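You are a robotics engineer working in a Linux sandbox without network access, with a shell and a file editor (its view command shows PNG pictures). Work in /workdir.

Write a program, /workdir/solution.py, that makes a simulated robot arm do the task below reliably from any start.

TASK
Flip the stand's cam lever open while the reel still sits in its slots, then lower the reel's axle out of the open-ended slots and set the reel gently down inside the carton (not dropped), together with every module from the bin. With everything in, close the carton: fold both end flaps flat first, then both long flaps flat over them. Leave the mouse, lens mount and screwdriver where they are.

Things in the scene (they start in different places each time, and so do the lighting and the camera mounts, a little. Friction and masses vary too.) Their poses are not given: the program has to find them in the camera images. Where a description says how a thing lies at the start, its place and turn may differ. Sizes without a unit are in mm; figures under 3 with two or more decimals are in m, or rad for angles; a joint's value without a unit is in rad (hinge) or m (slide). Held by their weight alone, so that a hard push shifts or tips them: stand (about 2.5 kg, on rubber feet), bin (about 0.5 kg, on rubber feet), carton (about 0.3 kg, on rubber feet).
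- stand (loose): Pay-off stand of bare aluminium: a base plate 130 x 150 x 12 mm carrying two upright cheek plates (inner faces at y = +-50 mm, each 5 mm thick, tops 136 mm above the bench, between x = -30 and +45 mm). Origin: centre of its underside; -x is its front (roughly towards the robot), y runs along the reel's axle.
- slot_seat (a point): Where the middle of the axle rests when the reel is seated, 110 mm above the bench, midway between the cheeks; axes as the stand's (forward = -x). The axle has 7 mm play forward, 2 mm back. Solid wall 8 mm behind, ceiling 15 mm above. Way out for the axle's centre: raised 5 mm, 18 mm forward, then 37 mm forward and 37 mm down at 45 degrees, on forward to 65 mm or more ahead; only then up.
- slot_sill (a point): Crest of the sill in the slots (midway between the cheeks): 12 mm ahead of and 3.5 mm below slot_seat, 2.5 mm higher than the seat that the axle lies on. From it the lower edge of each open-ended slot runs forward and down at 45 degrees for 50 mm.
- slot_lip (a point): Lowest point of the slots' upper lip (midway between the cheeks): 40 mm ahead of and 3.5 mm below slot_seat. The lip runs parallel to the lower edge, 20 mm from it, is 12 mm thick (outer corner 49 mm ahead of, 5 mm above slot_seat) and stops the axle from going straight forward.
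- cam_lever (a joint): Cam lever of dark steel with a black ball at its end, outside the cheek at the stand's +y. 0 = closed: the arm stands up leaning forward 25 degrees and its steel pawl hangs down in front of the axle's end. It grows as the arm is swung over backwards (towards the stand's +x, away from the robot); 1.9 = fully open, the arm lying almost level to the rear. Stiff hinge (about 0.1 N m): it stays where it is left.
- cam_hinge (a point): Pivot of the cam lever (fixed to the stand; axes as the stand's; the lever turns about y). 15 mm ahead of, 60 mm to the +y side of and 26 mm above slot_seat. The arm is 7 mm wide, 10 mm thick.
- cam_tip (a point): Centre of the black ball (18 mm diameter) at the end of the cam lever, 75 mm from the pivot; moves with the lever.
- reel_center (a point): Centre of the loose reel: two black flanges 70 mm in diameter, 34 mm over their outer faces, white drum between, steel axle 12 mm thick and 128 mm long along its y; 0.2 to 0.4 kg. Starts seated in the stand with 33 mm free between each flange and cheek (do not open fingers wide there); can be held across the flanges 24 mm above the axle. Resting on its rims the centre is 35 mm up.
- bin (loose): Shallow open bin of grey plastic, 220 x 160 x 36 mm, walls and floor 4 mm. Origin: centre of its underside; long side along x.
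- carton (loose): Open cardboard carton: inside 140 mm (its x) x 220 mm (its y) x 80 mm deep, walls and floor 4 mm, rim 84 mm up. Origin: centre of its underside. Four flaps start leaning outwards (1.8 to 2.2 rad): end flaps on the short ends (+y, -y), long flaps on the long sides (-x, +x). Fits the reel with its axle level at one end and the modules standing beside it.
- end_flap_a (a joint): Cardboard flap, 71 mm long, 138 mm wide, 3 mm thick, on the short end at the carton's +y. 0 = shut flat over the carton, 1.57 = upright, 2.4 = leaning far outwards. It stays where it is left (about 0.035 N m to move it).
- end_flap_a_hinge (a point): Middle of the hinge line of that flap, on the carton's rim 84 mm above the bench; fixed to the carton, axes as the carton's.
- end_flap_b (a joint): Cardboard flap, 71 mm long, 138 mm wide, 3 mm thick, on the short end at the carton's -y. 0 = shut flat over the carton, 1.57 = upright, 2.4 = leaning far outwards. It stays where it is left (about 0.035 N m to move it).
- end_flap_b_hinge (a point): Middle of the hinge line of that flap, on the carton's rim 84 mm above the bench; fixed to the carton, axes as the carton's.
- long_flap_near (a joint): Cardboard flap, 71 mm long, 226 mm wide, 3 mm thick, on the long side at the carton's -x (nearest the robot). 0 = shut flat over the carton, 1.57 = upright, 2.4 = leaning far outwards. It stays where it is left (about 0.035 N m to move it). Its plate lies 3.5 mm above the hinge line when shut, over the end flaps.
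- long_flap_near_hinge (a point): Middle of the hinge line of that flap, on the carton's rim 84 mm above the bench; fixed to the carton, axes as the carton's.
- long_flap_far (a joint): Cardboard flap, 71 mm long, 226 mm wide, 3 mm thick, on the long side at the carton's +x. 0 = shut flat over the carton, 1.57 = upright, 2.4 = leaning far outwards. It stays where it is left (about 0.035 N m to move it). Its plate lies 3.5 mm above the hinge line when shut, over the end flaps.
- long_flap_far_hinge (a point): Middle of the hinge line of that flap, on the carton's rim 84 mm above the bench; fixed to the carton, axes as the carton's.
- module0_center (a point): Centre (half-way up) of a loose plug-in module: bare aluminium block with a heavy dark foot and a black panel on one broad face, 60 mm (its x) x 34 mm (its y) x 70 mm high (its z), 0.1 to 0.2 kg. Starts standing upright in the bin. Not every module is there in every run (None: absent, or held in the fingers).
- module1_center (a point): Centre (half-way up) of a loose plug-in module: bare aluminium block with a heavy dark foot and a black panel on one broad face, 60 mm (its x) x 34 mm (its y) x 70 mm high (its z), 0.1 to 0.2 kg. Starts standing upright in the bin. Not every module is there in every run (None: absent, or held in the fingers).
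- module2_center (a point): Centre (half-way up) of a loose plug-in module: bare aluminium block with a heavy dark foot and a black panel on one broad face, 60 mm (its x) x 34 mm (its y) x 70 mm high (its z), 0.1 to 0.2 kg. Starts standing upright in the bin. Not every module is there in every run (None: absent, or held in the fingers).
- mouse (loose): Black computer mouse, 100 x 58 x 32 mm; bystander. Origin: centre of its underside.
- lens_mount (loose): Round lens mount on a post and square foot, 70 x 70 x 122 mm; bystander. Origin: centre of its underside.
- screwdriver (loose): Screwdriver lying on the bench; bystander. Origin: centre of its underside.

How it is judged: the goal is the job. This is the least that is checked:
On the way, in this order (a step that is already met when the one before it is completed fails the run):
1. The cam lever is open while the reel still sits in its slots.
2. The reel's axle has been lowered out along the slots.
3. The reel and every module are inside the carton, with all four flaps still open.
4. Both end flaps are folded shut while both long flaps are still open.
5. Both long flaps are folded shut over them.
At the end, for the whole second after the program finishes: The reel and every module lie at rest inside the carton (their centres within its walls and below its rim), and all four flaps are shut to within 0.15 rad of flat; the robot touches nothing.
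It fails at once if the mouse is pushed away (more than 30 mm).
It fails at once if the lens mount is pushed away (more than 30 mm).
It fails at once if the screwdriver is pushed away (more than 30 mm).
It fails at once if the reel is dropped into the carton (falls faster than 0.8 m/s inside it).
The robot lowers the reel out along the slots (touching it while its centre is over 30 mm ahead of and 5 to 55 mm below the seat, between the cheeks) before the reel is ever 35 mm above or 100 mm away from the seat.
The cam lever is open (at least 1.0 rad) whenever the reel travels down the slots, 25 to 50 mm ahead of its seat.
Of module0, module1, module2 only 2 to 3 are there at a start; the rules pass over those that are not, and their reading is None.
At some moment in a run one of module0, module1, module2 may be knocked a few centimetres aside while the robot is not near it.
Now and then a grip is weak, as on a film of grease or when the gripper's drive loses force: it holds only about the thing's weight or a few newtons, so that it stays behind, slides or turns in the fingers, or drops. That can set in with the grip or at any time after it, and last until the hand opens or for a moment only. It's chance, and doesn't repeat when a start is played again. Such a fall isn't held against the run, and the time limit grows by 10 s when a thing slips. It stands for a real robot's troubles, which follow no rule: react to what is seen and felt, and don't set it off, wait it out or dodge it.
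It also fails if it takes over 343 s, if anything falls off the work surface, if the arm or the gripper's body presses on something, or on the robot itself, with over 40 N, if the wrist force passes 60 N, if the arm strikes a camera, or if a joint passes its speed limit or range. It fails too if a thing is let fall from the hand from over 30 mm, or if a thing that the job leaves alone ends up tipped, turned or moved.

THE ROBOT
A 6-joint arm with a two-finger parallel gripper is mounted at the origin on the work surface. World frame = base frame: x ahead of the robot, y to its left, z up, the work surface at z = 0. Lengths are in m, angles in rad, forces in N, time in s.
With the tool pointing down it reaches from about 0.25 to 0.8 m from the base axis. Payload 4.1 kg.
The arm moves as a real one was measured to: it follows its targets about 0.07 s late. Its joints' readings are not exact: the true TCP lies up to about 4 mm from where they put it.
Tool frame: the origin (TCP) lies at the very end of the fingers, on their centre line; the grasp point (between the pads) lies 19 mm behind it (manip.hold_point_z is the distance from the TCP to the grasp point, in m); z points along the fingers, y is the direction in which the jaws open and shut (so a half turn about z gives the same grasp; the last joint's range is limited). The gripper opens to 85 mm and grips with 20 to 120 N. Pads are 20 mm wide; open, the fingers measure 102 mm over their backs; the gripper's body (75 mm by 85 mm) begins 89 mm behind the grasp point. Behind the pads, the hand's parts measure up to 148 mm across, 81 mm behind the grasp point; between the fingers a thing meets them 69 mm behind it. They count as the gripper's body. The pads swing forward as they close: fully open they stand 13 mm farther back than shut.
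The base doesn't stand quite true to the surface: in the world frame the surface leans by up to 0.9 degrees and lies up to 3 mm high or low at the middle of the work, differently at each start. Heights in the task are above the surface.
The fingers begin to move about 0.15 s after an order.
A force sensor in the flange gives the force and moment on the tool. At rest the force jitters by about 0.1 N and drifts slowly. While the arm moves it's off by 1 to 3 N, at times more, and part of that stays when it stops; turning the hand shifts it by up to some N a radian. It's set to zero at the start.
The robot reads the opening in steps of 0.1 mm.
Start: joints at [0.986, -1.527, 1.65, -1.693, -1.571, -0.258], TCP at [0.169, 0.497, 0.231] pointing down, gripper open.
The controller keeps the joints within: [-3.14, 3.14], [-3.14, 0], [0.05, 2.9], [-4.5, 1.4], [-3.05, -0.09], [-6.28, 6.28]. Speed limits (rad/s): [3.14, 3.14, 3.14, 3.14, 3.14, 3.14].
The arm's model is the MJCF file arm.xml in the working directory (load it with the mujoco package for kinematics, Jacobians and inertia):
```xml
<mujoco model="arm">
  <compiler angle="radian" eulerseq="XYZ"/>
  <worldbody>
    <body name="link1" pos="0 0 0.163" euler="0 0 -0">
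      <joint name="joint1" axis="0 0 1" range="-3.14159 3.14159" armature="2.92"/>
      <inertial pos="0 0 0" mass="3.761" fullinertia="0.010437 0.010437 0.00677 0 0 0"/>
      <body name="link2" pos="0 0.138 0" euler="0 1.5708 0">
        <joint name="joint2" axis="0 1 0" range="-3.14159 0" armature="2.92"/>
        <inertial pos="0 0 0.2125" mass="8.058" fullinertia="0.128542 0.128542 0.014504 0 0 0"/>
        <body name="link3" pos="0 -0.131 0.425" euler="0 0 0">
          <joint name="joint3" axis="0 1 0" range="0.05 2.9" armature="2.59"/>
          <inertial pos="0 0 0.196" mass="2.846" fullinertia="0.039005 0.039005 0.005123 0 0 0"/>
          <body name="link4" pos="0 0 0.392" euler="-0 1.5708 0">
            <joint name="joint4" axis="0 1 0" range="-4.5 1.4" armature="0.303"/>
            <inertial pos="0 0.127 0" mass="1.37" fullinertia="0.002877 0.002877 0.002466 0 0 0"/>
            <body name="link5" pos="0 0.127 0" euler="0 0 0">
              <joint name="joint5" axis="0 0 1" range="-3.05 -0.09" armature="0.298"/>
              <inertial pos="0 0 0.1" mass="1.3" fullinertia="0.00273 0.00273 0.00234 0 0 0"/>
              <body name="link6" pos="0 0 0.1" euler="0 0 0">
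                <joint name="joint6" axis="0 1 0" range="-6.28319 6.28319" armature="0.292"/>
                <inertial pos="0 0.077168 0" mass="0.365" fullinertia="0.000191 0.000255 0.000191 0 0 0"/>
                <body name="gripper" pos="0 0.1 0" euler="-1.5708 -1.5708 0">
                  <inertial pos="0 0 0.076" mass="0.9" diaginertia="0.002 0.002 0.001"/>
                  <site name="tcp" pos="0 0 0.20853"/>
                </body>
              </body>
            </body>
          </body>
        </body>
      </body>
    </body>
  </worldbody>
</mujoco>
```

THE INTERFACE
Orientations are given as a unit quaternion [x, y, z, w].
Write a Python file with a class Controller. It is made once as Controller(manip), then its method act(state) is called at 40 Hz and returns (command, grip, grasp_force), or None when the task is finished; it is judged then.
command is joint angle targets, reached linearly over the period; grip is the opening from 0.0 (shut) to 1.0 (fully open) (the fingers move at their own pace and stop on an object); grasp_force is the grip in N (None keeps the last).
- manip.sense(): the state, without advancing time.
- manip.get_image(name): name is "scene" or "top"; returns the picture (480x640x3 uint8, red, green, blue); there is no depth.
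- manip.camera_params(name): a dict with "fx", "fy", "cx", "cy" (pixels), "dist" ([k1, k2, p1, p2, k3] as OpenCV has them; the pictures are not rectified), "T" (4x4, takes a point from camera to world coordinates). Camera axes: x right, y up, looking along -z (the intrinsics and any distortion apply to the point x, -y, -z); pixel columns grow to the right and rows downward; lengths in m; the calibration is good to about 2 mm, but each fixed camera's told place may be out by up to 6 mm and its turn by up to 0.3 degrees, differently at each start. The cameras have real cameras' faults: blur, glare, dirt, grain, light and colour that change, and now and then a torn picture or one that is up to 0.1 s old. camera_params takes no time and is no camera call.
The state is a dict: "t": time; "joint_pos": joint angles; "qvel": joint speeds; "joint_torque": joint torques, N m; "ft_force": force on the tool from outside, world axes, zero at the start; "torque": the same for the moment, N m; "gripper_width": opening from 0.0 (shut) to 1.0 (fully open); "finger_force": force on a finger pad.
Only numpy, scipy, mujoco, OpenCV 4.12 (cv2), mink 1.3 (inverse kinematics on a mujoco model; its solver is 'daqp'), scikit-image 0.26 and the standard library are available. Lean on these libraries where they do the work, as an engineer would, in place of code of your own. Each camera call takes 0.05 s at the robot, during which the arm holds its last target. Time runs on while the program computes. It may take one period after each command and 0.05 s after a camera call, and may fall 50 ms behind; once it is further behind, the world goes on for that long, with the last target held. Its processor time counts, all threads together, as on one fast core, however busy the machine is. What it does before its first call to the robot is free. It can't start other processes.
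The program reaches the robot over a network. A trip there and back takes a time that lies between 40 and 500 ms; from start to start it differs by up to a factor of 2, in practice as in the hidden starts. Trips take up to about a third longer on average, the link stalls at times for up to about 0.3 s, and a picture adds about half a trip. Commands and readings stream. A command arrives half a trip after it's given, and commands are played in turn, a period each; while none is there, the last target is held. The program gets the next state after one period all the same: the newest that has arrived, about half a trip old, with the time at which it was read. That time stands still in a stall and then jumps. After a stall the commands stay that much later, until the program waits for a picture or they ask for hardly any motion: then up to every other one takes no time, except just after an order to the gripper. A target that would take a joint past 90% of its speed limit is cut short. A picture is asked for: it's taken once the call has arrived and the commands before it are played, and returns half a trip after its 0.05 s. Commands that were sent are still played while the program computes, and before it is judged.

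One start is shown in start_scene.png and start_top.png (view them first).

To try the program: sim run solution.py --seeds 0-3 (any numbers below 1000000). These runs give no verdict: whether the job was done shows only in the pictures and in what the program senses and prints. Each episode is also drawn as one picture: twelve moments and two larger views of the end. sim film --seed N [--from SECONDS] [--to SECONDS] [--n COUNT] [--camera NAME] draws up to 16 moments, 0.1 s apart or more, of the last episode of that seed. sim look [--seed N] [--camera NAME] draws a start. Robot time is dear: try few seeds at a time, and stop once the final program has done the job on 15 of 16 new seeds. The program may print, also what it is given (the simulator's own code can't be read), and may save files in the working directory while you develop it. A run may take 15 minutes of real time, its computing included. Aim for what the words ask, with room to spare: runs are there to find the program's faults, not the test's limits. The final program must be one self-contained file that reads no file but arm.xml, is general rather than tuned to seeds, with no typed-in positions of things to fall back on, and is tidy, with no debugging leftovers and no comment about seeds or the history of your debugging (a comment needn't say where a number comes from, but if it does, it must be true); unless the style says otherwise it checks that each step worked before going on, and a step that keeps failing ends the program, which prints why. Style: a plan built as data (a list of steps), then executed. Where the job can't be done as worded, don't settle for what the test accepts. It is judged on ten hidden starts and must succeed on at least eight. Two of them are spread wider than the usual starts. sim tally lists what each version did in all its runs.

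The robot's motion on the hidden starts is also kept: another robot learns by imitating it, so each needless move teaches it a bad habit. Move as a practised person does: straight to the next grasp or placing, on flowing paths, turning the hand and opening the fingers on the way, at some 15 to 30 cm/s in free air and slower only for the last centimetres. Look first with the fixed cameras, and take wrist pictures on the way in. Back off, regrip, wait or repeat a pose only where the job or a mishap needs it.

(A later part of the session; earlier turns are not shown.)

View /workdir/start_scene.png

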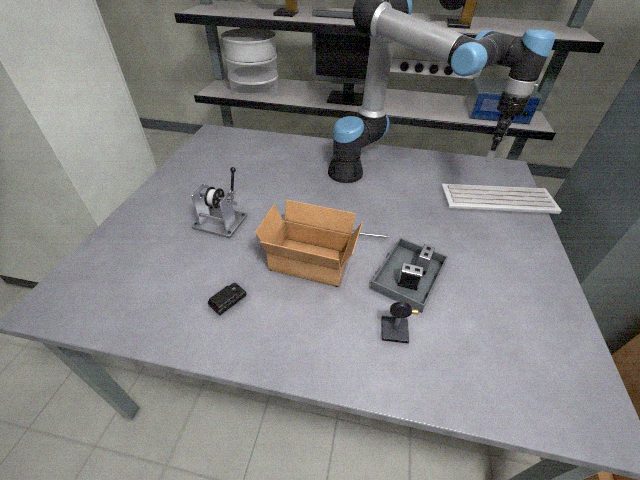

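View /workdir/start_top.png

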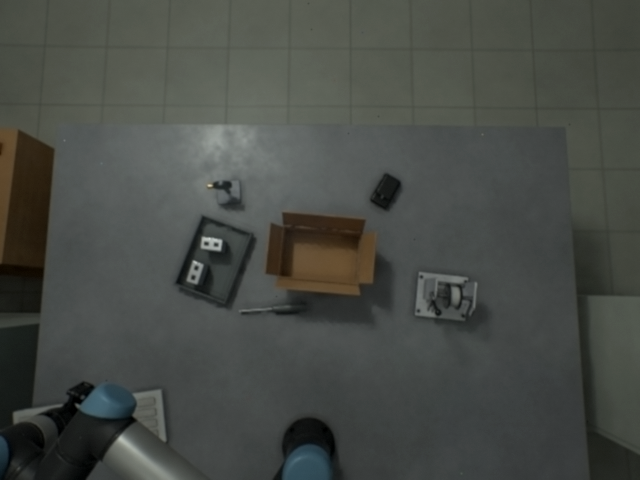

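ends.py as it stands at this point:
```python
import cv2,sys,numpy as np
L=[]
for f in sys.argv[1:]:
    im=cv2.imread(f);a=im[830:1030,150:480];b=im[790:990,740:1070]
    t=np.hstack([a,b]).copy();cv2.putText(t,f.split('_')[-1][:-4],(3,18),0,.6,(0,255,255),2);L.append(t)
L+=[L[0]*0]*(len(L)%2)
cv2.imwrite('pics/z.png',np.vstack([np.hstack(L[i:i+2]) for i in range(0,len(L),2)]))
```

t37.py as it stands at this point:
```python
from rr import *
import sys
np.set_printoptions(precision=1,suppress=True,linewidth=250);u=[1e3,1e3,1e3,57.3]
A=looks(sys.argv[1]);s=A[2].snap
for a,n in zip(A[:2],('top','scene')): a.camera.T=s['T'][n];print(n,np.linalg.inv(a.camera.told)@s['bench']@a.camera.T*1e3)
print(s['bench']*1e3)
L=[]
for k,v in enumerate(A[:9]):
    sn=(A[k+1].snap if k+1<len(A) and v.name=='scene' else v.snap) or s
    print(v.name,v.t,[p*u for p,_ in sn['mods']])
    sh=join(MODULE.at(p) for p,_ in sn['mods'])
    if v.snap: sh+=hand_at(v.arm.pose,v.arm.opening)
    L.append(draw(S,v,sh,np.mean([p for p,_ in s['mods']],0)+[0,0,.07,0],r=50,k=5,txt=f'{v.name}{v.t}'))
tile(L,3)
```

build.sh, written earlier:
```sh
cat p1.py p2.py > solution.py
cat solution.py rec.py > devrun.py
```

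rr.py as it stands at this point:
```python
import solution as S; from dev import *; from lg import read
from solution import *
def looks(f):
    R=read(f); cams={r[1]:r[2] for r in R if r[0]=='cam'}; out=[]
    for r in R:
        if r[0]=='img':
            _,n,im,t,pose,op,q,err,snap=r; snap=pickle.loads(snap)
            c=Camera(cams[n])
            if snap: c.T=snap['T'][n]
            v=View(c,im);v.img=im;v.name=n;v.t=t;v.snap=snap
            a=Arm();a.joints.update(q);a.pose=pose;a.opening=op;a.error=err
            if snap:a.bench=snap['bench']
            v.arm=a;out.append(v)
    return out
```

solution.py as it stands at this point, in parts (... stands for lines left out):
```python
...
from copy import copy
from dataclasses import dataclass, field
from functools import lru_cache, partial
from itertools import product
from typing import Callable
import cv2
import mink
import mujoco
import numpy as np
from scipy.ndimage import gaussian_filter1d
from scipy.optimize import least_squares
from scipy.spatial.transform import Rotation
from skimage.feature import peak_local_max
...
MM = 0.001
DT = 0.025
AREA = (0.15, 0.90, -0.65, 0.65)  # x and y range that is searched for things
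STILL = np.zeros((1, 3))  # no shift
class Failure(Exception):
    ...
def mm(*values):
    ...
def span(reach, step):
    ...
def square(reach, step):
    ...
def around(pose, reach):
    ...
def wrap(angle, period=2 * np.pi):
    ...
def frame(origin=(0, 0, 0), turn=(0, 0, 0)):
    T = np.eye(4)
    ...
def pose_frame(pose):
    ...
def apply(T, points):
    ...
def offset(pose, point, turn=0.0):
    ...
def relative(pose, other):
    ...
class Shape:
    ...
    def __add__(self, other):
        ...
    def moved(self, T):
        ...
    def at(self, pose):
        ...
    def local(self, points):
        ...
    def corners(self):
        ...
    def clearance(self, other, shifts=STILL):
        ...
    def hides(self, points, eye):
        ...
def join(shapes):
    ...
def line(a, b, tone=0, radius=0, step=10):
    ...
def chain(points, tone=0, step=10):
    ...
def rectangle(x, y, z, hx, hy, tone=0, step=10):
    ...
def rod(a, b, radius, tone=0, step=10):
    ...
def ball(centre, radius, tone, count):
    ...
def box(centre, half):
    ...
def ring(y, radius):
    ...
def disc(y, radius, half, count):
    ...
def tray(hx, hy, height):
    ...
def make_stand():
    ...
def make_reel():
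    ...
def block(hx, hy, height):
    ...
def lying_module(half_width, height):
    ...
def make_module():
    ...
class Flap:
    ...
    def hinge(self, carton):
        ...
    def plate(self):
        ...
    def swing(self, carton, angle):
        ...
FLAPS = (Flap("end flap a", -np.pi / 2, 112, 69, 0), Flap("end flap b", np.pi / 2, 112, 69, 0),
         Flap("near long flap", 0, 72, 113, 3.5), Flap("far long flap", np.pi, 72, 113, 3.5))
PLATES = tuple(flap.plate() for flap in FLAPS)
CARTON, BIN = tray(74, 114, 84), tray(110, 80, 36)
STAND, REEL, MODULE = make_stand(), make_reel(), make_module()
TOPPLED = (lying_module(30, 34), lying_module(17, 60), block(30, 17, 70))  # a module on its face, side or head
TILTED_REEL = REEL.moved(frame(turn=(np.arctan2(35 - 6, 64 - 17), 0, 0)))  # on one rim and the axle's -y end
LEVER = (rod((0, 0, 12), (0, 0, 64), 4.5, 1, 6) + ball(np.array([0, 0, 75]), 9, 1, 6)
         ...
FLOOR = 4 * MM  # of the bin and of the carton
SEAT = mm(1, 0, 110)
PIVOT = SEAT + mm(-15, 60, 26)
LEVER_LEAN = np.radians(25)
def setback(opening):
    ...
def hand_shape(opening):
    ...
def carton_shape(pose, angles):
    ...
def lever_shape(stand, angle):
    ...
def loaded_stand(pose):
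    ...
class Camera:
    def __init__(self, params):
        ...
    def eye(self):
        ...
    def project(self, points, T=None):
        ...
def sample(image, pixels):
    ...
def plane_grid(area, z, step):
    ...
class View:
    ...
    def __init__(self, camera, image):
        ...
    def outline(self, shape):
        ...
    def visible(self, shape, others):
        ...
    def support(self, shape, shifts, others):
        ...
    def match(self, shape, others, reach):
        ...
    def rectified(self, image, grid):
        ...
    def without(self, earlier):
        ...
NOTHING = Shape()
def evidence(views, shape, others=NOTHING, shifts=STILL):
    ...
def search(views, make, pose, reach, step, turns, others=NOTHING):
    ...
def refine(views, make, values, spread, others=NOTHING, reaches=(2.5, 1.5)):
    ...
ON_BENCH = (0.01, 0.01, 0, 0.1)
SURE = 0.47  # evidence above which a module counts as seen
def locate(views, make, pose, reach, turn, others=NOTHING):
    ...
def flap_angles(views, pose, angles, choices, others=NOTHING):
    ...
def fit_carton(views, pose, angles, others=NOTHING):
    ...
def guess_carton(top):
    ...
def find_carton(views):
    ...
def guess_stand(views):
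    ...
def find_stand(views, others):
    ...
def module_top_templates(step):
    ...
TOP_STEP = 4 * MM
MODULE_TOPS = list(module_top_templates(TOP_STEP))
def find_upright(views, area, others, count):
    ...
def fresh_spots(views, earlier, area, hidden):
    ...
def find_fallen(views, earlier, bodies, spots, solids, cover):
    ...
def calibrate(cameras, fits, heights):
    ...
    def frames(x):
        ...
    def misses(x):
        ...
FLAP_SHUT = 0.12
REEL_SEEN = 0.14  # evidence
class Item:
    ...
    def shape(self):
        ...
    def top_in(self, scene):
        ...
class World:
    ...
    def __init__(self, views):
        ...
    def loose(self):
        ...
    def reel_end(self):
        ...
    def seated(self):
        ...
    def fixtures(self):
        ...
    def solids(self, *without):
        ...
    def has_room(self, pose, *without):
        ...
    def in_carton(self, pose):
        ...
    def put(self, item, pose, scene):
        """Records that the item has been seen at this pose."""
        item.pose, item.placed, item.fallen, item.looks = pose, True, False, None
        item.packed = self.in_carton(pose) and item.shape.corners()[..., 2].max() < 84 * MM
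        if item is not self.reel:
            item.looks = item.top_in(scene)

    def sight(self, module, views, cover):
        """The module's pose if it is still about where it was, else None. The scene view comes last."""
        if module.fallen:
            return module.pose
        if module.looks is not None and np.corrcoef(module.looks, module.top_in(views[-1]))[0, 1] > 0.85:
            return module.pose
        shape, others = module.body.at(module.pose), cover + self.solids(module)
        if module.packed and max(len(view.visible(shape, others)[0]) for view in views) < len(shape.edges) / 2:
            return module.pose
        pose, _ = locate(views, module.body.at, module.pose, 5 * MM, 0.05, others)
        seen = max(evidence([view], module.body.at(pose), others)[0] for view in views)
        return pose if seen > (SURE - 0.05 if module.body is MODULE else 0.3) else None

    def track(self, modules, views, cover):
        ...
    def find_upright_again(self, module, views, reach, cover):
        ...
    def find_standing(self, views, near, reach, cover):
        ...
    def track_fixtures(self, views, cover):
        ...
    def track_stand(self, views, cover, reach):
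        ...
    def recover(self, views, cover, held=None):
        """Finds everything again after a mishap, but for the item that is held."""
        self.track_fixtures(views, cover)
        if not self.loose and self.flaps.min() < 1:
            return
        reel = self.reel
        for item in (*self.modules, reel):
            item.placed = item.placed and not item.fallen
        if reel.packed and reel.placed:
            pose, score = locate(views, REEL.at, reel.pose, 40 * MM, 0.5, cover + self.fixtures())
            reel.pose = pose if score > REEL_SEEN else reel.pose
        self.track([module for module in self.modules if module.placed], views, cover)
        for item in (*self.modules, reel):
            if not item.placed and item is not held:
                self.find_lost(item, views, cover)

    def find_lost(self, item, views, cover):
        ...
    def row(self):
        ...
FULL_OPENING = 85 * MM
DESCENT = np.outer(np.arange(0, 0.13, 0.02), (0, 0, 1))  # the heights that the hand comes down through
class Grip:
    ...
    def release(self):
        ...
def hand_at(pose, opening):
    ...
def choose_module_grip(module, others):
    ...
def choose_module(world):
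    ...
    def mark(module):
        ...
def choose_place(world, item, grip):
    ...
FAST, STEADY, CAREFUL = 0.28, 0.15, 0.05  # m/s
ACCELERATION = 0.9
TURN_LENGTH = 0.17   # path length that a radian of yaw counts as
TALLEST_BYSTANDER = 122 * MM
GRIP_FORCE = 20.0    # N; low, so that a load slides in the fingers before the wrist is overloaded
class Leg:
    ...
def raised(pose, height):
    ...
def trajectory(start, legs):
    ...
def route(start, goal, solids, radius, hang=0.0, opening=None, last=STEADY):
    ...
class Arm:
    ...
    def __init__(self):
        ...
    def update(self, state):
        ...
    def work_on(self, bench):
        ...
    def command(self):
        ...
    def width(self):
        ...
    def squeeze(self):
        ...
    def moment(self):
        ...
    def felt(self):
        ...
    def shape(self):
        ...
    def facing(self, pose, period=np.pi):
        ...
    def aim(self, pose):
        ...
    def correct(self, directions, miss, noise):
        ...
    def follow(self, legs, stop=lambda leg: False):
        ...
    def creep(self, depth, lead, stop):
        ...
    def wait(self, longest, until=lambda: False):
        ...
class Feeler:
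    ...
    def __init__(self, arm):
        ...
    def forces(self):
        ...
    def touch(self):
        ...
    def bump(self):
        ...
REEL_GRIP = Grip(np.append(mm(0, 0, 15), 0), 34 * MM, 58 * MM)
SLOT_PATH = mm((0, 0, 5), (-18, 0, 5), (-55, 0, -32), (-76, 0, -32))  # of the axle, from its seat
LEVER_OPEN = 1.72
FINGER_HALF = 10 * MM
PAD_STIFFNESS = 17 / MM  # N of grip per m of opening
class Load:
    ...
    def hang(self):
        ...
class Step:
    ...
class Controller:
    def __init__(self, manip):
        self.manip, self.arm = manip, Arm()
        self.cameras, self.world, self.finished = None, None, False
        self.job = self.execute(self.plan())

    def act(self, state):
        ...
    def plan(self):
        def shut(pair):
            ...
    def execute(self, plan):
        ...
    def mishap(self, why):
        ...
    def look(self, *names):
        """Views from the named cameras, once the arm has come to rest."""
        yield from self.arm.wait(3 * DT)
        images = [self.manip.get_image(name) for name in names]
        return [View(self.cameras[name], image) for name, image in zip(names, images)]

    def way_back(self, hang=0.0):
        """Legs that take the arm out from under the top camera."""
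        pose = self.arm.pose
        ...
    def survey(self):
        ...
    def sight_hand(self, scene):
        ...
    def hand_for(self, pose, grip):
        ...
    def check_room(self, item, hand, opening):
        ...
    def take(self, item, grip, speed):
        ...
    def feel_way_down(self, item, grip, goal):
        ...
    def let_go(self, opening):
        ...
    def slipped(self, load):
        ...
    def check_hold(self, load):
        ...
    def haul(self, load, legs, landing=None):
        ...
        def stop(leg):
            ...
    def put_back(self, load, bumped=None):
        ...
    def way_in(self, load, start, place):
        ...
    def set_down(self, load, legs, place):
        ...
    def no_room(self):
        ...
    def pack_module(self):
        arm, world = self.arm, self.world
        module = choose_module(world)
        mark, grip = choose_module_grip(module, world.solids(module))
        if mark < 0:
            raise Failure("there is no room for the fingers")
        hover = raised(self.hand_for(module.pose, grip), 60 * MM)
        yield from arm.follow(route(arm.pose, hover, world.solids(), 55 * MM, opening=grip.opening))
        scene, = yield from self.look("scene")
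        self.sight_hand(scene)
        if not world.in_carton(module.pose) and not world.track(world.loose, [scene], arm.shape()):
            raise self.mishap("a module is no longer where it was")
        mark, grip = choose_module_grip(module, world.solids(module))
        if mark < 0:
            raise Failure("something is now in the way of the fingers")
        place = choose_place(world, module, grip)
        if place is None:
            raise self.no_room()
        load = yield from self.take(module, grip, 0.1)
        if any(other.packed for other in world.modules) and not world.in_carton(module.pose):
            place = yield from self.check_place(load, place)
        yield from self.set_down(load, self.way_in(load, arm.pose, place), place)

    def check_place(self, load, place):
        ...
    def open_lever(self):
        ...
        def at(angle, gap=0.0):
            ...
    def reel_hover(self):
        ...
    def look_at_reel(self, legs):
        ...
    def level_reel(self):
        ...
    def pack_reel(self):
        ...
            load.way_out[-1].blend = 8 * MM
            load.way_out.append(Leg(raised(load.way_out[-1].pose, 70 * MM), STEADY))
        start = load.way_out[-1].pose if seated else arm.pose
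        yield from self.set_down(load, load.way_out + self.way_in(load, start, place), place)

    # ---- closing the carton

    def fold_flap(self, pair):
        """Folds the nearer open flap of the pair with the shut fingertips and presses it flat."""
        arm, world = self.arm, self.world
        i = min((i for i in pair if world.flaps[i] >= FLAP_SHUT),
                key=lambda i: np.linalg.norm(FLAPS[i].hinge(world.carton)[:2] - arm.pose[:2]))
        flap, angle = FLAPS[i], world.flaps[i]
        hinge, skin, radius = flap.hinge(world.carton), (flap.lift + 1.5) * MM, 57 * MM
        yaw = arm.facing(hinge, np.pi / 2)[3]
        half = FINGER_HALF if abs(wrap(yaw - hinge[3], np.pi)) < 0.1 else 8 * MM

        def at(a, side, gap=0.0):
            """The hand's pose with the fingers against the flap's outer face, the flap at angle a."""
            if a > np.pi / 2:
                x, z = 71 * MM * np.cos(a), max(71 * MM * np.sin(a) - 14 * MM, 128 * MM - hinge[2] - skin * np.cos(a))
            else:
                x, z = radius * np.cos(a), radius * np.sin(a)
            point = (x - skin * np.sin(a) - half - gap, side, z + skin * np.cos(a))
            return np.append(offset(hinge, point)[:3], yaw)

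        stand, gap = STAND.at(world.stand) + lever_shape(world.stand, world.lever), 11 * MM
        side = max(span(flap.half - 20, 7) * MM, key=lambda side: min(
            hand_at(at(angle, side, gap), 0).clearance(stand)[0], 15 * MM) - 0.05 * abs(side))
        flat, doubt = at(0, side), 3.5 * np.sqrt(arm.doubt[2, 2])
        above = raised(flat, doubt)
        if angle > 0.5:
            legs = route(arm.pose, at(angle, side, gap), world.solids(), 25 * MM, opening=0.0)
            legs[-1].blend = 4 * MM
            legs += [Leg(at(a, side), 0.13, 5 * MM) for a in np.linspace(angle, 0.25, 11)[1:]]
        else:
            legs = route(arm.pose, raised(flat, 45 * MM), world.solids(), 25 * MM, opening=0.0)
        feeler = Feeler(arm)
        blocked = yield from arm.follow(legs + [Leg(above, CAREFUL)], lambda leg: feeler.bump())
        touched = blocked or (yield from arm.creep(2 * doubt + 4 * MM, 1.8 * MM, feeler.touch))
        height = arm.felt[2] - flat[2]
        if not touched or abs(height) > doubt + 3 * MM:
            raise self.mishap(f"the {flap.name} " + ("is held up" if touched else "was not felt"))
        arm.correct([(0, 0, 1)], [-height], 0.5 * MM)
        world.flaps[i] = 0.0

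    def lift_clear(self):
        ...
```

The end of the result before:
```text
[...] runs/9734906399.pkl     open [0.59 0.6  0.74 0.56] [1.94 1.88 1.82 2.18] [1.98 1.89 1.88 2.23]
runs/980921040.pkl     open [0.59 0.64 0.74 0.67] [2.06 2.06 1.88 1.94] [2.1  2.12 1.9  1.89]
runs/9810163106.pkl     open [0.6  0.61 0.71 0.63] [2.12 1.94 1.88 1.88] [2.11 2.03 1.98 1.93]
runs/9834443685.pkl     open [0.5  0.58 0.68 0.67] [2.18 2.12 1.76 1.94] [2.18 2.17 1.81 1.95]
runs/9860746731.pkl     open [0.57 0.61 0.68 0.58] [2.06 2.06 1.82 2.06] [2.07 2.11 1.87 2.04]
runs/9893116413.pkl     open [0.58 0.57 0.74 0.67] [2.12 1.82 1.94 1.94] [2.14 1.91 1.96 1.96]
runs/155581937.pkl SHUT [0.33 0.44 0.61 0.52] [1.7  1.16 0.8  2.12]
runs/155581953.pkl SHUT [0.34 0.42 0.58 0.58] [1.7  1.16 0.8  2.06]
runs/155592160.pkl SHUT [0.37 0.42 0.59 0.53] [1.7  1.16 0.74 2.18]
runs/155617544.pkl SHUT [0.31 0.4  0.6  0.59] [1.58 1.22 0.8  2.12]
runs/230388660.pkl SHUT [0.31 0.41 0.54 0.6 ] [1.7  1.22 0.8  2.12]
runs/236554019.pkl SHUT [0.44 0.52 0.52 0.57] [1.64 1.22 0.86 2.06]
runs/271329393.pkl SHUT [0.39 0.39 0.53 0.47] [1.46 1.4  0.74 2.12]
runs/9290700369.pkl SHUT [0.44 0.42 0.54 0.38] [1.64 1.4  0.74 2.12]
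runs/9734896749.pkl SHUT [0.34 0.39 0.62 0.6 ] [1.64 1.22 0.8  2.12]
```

```bash
cd /workdir && export OMP_NUM_THREADS=1 OPENBLAS_NUM_THREADS=1 && python - <<'E'
s=open('p2.py').read()
def rep(a,b):
    global s
    assert s.count(a)==1,(s.count(a),a); s=s.replace(a,b)
a=s.index('        if angle > 0.5:\n');b=s.index('        arm.correct([(0, 0, 1)]')
s=s[:a]+'''        start = at(angle, side, gap) if angle > 0.5 else raised(flat, 45 * MM)
        approach = route(arm.pose, start, world.solids(), 25 * MM, opening=0.0)
        approach[-1].blend = 4 * MM
        sweep = [Leg(at(a, side), 0.13, 5 * MM) for a in np.linspace(angle, 0.25, 11)[1:] if angle > 0.5]
        feeler = Feeler(arm)
        blocked = yield from arm.follow(approach + sweep + [Leg(raised(flat, doubt), CAREFUL)],
                                        lambda leg: feeler.bump() and leg not in approach)
        if not blocked and not (yield from arm.creep(2 * doubt + 4 * MM, 1.8 * MM, feeler.touch)):
            raise self.mishap(f"the {flap.name} was not felt")
        height = arm.felt[2] - flat[2]
        if abs(height) > doubt + 3 * MM or np.linalg.norm((arm.felt - flat[:3])[:2]) > 10 * MM:
            raise self.mishap(f"the {flap.name} is held up")
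'''+s[b:]
rep('''        above = raised(flat, doubt)
''','')
rep('''        """Views from the named cameras, once the arm has come to rest."""
        yield from self.arm.wait(3 * DT)
        images = [self.manip.get_image(name) for name in names]
        return [View(self.cameras[name], image) for name, image in zip(names, images)]
''','''        """Views from the named cameras, once the arm has come to rest.

        The scene picture is taken first: a module's remembered looks are then never newer than its pose.
        """
        yield from self.arm.wait(3 * DT)
        images = {name: self.manip.get_image(name) for name in ("scene", "top") if name in names}
        return [View(self.cameras[name], images[name]) for name in names]
''')
rep('''            item.placed = item.placed and not item.fallen
''','''            item.placed, item.looks = item.placed and not item.fallen, None
''')
open('p2.py','w').write(s)
s=open('rr.py').read()
s=s.replace("    return out","""    if out[0].name=='scene':
        for k in range(len(out)-1,0,-1):
            if out[k].name=='top' and not hasattr(out[k],'sw'): out[k].sw=1;out[k-1],out[k]=out[k],out[k-1]
    return out""")
open('rr.py','w').write(s)
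E
sh build.sh; grep -n "def sight(" -A32 solution.py; grep -n "def fold_flap" -A52 solution.py; python fake.py 7 | tail -2
```

```text
731:    def sight(self, module, views, cover):
732-        """The module's pose if it is still about where it was, else None. The scene view comes last."""
733-        if module.fallen:
734-            return module.pose
735-        if module.looks is not None and np.corrcoef(module.looks, module.top_in(views[-1]))[0, 1] > 0.85:
736-            return module.pose
737-        shape, others = module.body.at(module.pose), cover + self.solids(module)
738-        if module.packed and max(len(view.visible(shape, others)[0]) for view in views) < len(shape.edges) / 2:
739-            return module.pose
740-        pose, _ = locate(views, module.body.at, module.pose, 5 * MM, 0.05, others)
741-        seen = max(evidence([view], module.body.at(pose), others)[0] for view in views)
742-        return pose if seen > (SURE - 0.05 if module.body is MODULE else 0.3) else None
743-
744-    def track(self, modules, views, cover):
745-        """Follows the modules, should they have been knocked aside; returns whether all were found."""
746-        for module, pose in [(module, self.sight(module, views, cover)) for module in modules]:
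747-            module.placed = pose is not None
748-            if module.placed and pose is not module.pose:
749-                self.put(module, pose, views[-1])
750-        for module in modules:
751-            if not module.placed:
752-                self.find_upright_again(module, views, 0.12, cover)
753-        return all(module.placed for module in modules)
754-
755-    def find_upright_again(self, module, views, reach, cover):
756-        pose = self.find_standing(views, module.pose, reach, cover)
757-        if pose is not None:
758-            module.body = MODULE
759-            self.put(module, pose, views[-1])
760-
761-    def find_standing(self, views, near, reach, cover):
762-        """The pose of an upright module that is not yet accounted for, or None."""
763-        others = cover + self.fixtures()
1516:    def fold_flap(self, pair):
1517-        """Folds the nearer open flap of the pair with the shut fingertips and presses it flat."""
1518-        arm, world = self.arm, self.world
1519-        i = min((i for i in pair if world.flaps[i] >= FLAP_SHUT),
1520-                key=lambda i: np.linalg.norm(FLAPS[i].hinge(world.carton)[:2] - arm.pose[:2]))
1521-        flap, angle = FLAPS[i], world.flaps[i]
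1522-        hinge, skin, radius = flap.hinge(world.carton), (flap.lift + 1.5) * MM, 57 * MM
1523-        yaw = arm.facing(hinge, np.pi / 2)[3]
1524-        half = FINGER_HALF if abs(wrap(yaw - hinge[3], np.pi)) < 0.1 else 8 * MM
1525-
1526-        def at(a, side, gap=0.0):
1527-            """The hand's pose with the fingers against the flap's outer face, the flap at angle a."""
1528-            if a > np.pi / 2:
1529-                x, z = 71 * MM * np.cos(a), max(71 * MM * np.sin(a) - 14 * MM, 128 * MM - hinge[2] - skin * np.cos(a))
1530-            else:
1531-                x, z = radius * np.cos(a), radius * np.sin(a)
1532-            point = (x - skin * np.sin(a) - half - gap, side, z + skin * np.cos(a))
1533-            return np.append(offset(hinge, point)[:3], yaw)
1534-
1535-        stand, gap = STAND.at(world.stand) + lever_shape(world.stand, world.lever), 11 * MM
1536-        side = max(span(flap.half - 20, 7) * MM, key=lambda side: min(
1537-            hand_at(at(angle, side, gap), 0).clearance(stand)[0], 15 * MM) - 0.05 * abs(side))
1538-        flat, doubt = at(0, side), 3.5 * np.sqrt(arm.doubt[2, 2])
1539-        start = at(angle, side, gap) if angle > 0.5 else raised(flat, 45 * MM)
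1540-        approach = route(arm.pose, start, world.solids(), 25 * MM, opening=0.0)
1541-        approach[-1].blend = 4 * MM
1542-        sweep = [Leg(at(a, side), 0.13, 5 * MM) for a in np.linspace(angle, 0.25, 11)[1:] if angle > 0.5]
1543-        feeler = Feeler(arm)
1544-        blocked = yield from arm.follow(approach + sweep + [Leg(raised(flat, doubt), CAREFUL)],
1545-                                        lambda leg: feeler.bump() and leg not in approach)
1546-        if not blocked and not (yield from arm.creep(2 * doubt + 4 * MM, 1.8 * MM, feeler.touch)):
1547-            raise self.mishap(f"the {flap.name} was not felt")
1548-        height = arm.felt[2] - flat[2]
1549-        if abs(height) > doubt + 3 * MM or np.linalg.norm((arm.felt - flat[:3])[:2]) > 10 * MM:
1550-            raise self.mishap(f"the {flap.name} is held up")
1551-        arm.correct([(0, 0, 1)], [-height], 0.5 * MM)
1552-        world.flaps[i] = 0.0
1553-
1554-    def lift_clear(self):
1555-        arm = self.arm
1556-        yield from arm.follow([Leg(raised(arm.pose, 80 * MM))])
1557-        if not (yield from arm.wait(1.5, lambda: abs(arm.felt[2] - arm.pose[2]) < 10 * MM)):
1558-            raise Failure("the hand did not rise")
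1559-        self.finished = True
Done: the carton is packed and shut.
7 42.375 vmax 1.17 [2.58, 0.77, 0.14, 0.2, 0.09, 0.12, 0.06, 0.14] [  0. -44.   4.  90.] [ 44. -44.   4.  90.] [-44. -44.   4.  90.] [ 0. 48. 39. 46.] 11
```

```bash
cd /workdir && md5sum solution.py && sim run solution.py --seeds 116-123 | tee b2.txt | grep -v drawn; python ends.py $(grep -o '/workdir/pics/.*png' b2.txt)
```

View /workdir/pics/z.png

```text
7613ce5017936aa4e5138d69f6c676c7  solution.py
seed 116: ran (51.88 s, 2.53 s of it while the program computed)
  peaks (forces smoothed over 0.04 s; joint_speed as a share of its limit): {'wrist_N': 18.82, 'joint_speed': 0.45}
  printed:
    Done: the carton is packed and shut.
seed 117: ran (69.93 s, 8.38 s of it while the program computed)
  peaks (forces smoothed over 0.04 s; joint_speed as a share of its limit): {'wrist_N': 17.92, 'joint_speed': 0.26}
  printed:
    26.7 s, pack the modules: a module is no longer where it was
    32.8 s, pack the modules: a module is no longer where it was
    38.3 s, pack the modules: a module is no longer where it was
    44.2 s, pack the modules: a module is no longer where it was
    50.2 s, pack the modules: a module is no longer where it was
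    56.0 s, pack the modules: a module is no longer where it was
    61.8 s, pack the modules: a module is no longer where it was
    68.2 s, pack the modules: a module is no longer where it was
    Stopped: could not pack the modules: a module is no longer where it was.
seed 118: ran (52.5 s, 2.11 s of it while the program computed)
  peaks (forces smoothed over 0.04 s; joint_speed as a share of its limit): {'wrist_N': 22.91, 'joint_speed': 0.47}
  printed:
    Done: the carton is packed and shut.
seed 119: ran (53.0 s, 2.44 s of it while the program computed)
  peaks (forces smoothed over 0.04 s; joint_speed as a share of its limit): {'wrist_N': 21.04, 'joint_speed': 0.39}
  printed:
    28.9 s, pack the modules: it stayed behind
    Done: the carton is packed and shut.
seed 120: ran (50.49 s, 2.14 s of it while the program computed)
  peaks (forces smoothed over 0.04 s; joint_speed as a share of its limit): {'wrist_N': 20.27, 'joint_speed': 0.46}
  printed:
    Done: the carton is packed and shut.
seed 121: ran (56.98 s, 1.33 s of it while the program computed)
  peaks (forces smoothed over 0.04 s; joint_speed as a share of its limit): {'wrist_N': 24.76, 'joint_speed': 0.34}
  printed:
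    Done: the carton is packed and shut.
seed 122: ran (51.16 s, 2.2 s of it while the program computed)
  peaks (forces smoothed over 0.04 s; joint_speed as a share of its limit): {'wrist_N': 18.58, 'joint_speed': 0.28}
  printed:
    27.8 s, pack the modules: it stayed behind
    Done: the carton is packed and shut.
seed 123: ran (63.29 s, 2.18 s of it while the program computed)
  peaks (forces smoothed over 0.04 s; joint_speed as a share of its limit): {'wrist_N': 21.52, 'joint_speed': 0.3}
  printed:
    Done: the carton is packed and shut.
8 run
```

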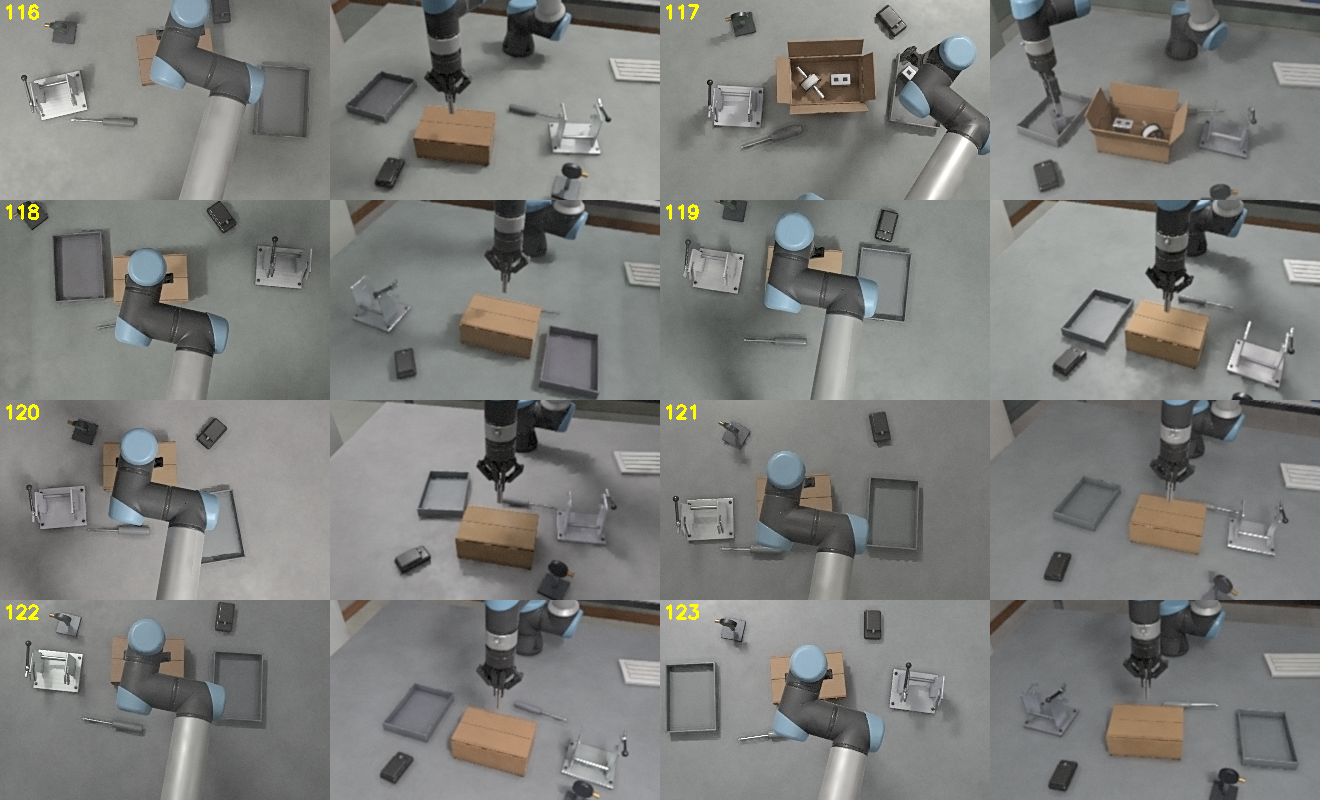

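```bash
cd /workdir && export OMP_NUM_THREADS=1 OPENBLAS_NUM_THREADS=1; cat devrun.py > dE.py; cat >> dE.py <<'E'
_E=Controller
class Controller(_E):
    def act(s,st): return None if st['t']>40 else super().act(st)
E
sim run dE.py --seeds 117 | tee b.txt | grep -v miss; python t37.py $(grep -o 'runs/[0-9]*' b.txt | cut -c6-) | tail -9
```

View /workdir/pics/z.png

```text
seed 117: ran (41.53 s, 3.98 s of it while the program computed)
  peaks (forces smoothed over 0.04 s; joint_speed as a share of its limit): {'wrist_N': 18.41, 'joint_speed': 0.26}
  printed:
    runs/5251137380
    26.2 s, pack the modules: a module is no longer where it was
    32.7 s, pack the modules: a module is no longer where it was
    38.3 s, pack the modules: a module is no longer where it was
seed 117 drawn, picture: /workdir/pics/film_130_117.png
1 run
top 0.0 [array([ 572.1, -365. ,    4. ,   44.1]), array([ 480.9, -341.3,    4. ,   63.9])]
scene 0.0 [array([ 572.1, -365. ,    4. ,   44.1]), array([ 480.9, -341.3,    4. ,   63.9])]
top 6.2333 [array([ 572.1, -365. ,    4. ,   44.1]), array([ 480.9, -341.3,    4. ,   63.9])]
scene 6.2333 [array([ 572.1, -365. ,    4. ,   44.1]), array([ 480.9, -341.3,    4. ,   63.9])]
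scene 17.725 [array([ 572.1, -365. ,    4. ,   44.1]), array([571.3, -96.1,   4. ,  91.8])]
scene 26.2167 [array([ 572.1, -365. ,    4. ,   44.1]), array([571.3, -96.1,   4. ,  91.8])]
top 28.575 [array([ 572.1, -365. ,    4. ,   44.1]), array([571.3, -96.1,   4. ,  91.8])]
scene 28.575 [array([ 572.2, -364.9,    4. ,   44.5]), array([572.5, -96.6,   4. ,  91.3])]
scene 32.675 [array([ 572.2, -364.9,    4. ,   44.5]), array([572.5, -96.6,   4. ,  91.3])]
```

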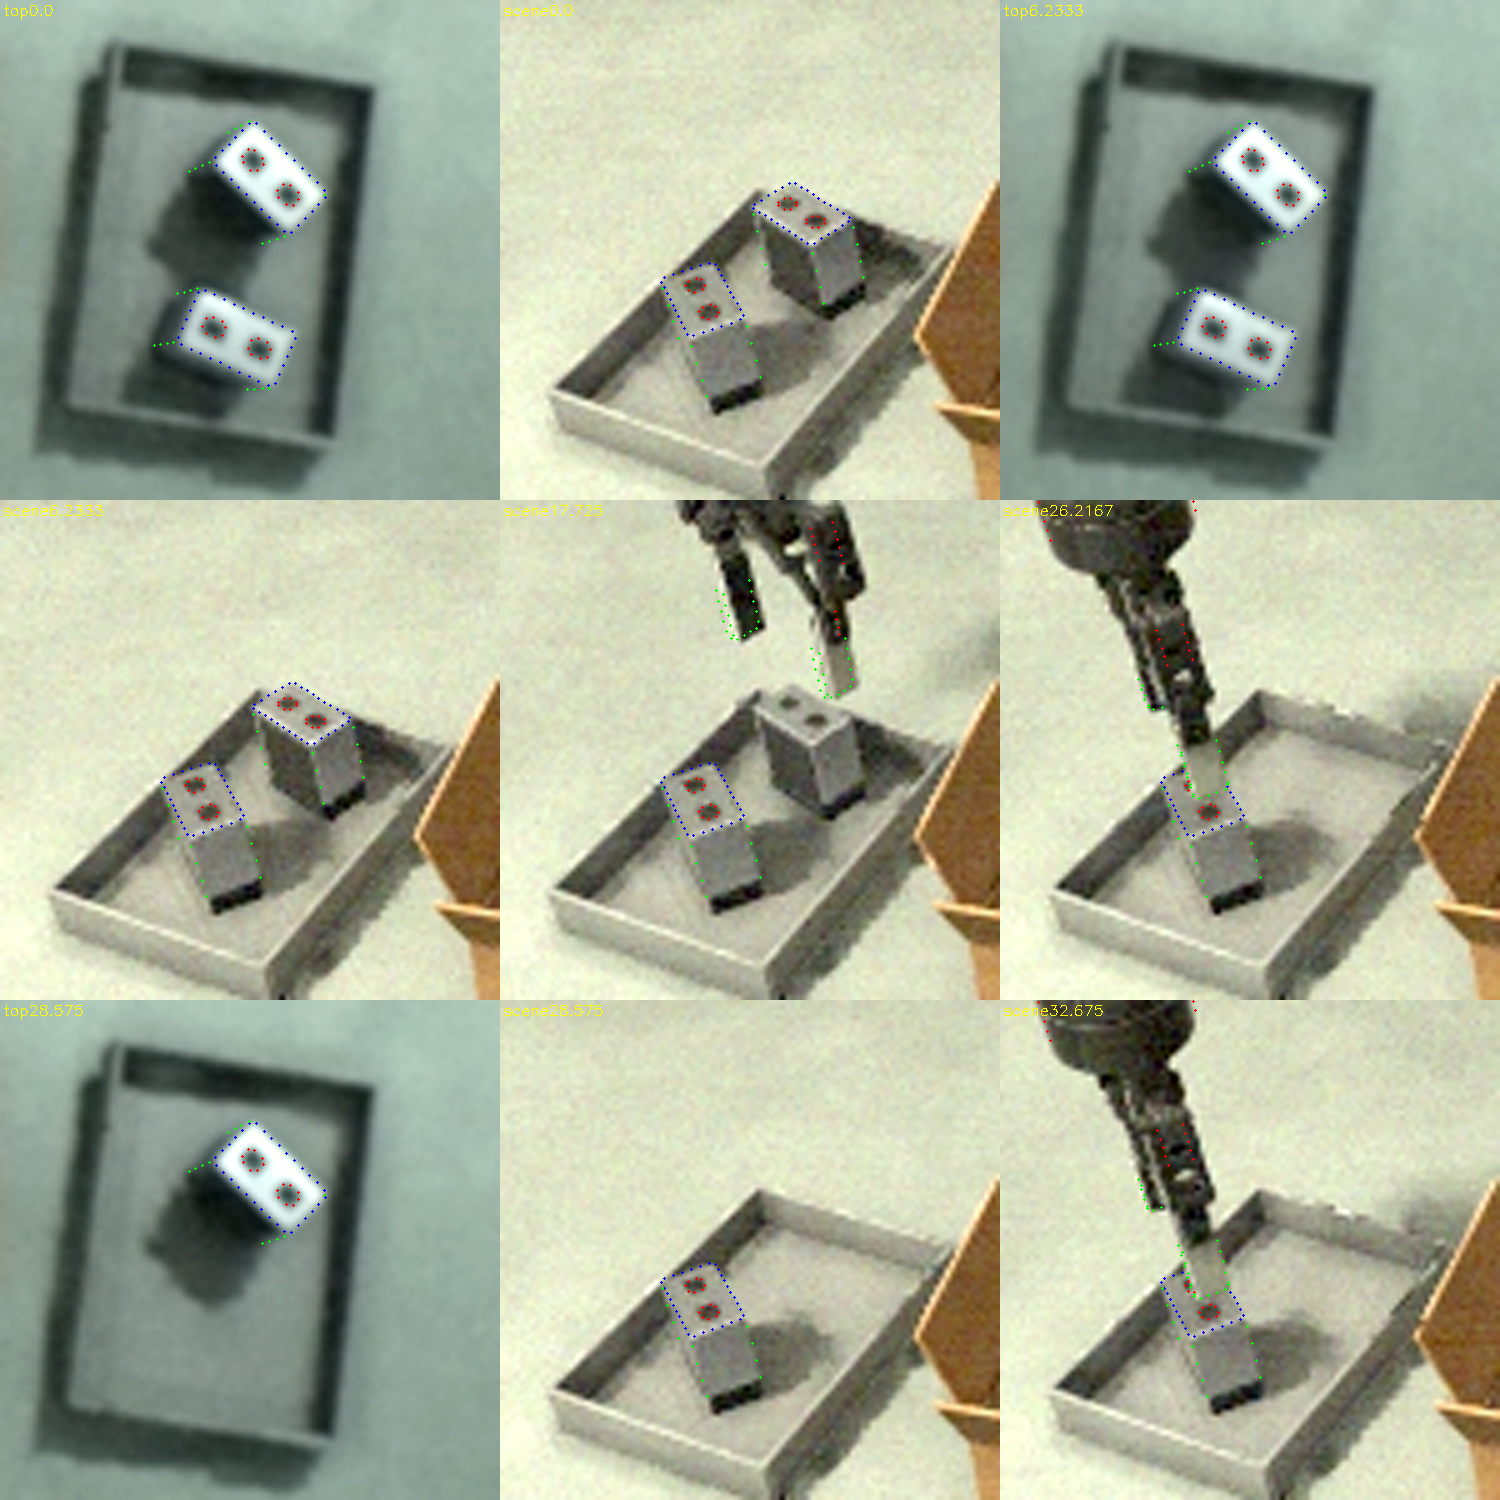

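```bash
cd /workdir && export OMP_NUM_THREADS=1 OPENBLAS_NUM_THREADS=1 && python - <<'E'
s=open('p2.py').read()
def rep(a,b):
    global s
    assert s.count(a)==1,(s.count(a),a); s=s.replace(a,b)
rep('''        hover = raised(self.hand_for(module.pose, grip), 60 * MM)
''','''        hover = raised(self.hand_for(module.pose, grip), 85 * MM)  # high enough not to hide the module
''')
rep('''        if not world.in_carton(module.pose) and not world.track(world.loose, [scene], arm.shape()):
            raise self.mishap("a module is no longer where it was")
''','''        sure = self.looked_again or world.in_carton(module.pose)
        self.looked_again = not sure and not world.track(world.loose, [scene], arm.shape())
        if self.looked_again:
            raise self.mishap("a module is not seen where it was")
''')
rep('''        self.cameras, self.world, self.finished = None, None, False
''','''        self.cameras, self.world, self.finished = None, None, False
        self.looked_again = False  # with both cameras, for the module that is to be taken next
''')
open('p2.py','w').write(s)
E
sh build.sh; python fake.py 7 | tail -1; md5sum solution.py; sim run solution.py --seeds 117,124-131 | tee b3.txt | grep -v drawn; python ends.py $(grep -o '/workdir/pics/.*png' b3.txt)
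```

View /workdir/pics/z.png

```text
7 42.575 vmax 1.17 [3.86, 0.74, 0.08, 0.26, 0.05, 0.09, 0.11] [  0. -44.   4.  90.] [ 44. -44.   4.  90.] [-44. -44.   4.  90.] [ 0. 48. 39. 46.] 11
74116850e4dd88412157e280c79a7f63  solution.py
seed 117: ran (53.93 s, 2.42 s of it while the program computed)
  peaks (forces smoothed over 0.04 s; joint_speed as a share of its limit): {'wrist_N': 21.63, 'joint_speed': 0.3}
  printed:
    28.6 s, pack the modules: it stayed behind
    Done: the carton is packed and shut.
seed 124: ran (51.67 s, 1.92 s of it while the program computed)
  peaks (forces smoothed over 0.04 s; joint_speed as a share of its limit): {'wrist_N': 18.39, 'joint_speed': 0.38}
  printed:
    Done: the carton is packed and shut.
seed 125: ran (56.61 s, 2.43 s of it while the program computed)
  peaks (forces smoothed over 0.04 s; joint_speed as a share of its limit): {'wrist_N': 25.38, 'joint_speed': 0.37}
  printed:
    10.6 s, pack the reel: it ran into something
    Done: the carton is packed and shut.
seed 126: ran (65.26 s, 3.71 s of it while the program computed)
  peaks (forces smoothed over 0.04 s; joint_speed as a share of its limit): {'wrist_N': 20.91, 'joint_speed': 0.33}
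  printed:
    24.9 s, pack the modules: a module is not seen where it was
    Done: the carton is packed and shut.
seed 127: ran (46.33 s, 1.09 s of it while the program computed)
  peaks (forces smoothed over 0.04 s; joint_speed as a share of its limit): {'wrist_N': 17.49, 'joint_speed': 0.33}
  printed:
    Done: the carton is packed and shut.
seed 128: ran (62.4 s, 1.15 s of it while the program computed)
  peaks (forces smoothed over 0.04 s; joint_speed as a share of its limit): {'wrist_N': 20.65, 'joint_speed': 0.36}
  printed:
    Done: the carton is packed and shut.
seed 129: ran (48.82 s, 1.18 s of it while the program computed)
  peaks (forces smoothed over 0.04 s; joint_speed as a share of its limit): {'wrist_N': 22.53, 'joint_speed': 0.54}
  printed:
    Done: the carton is packed and shut.
seed 130: ran (46.38 s, 1.47 s of it while the program computed)
  peaks (forces smoothed over 0.04 s; joint_speed as a share of its limit): {'wrist_N': 20.79, 'joint_speed': 0.45}
  printed:
    Done: the carton is packed and shut.
seed 131: ran (48.03 s, 1.26 s of it while the program computed)
  peaks (forces smoothed over 0.04 s; joint_speed as a share of its limit): {'wrist_N': 20.01, 'joint_speed': 0.38}
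  printed:
    Done: the carton is packed and shut.
9 run
```

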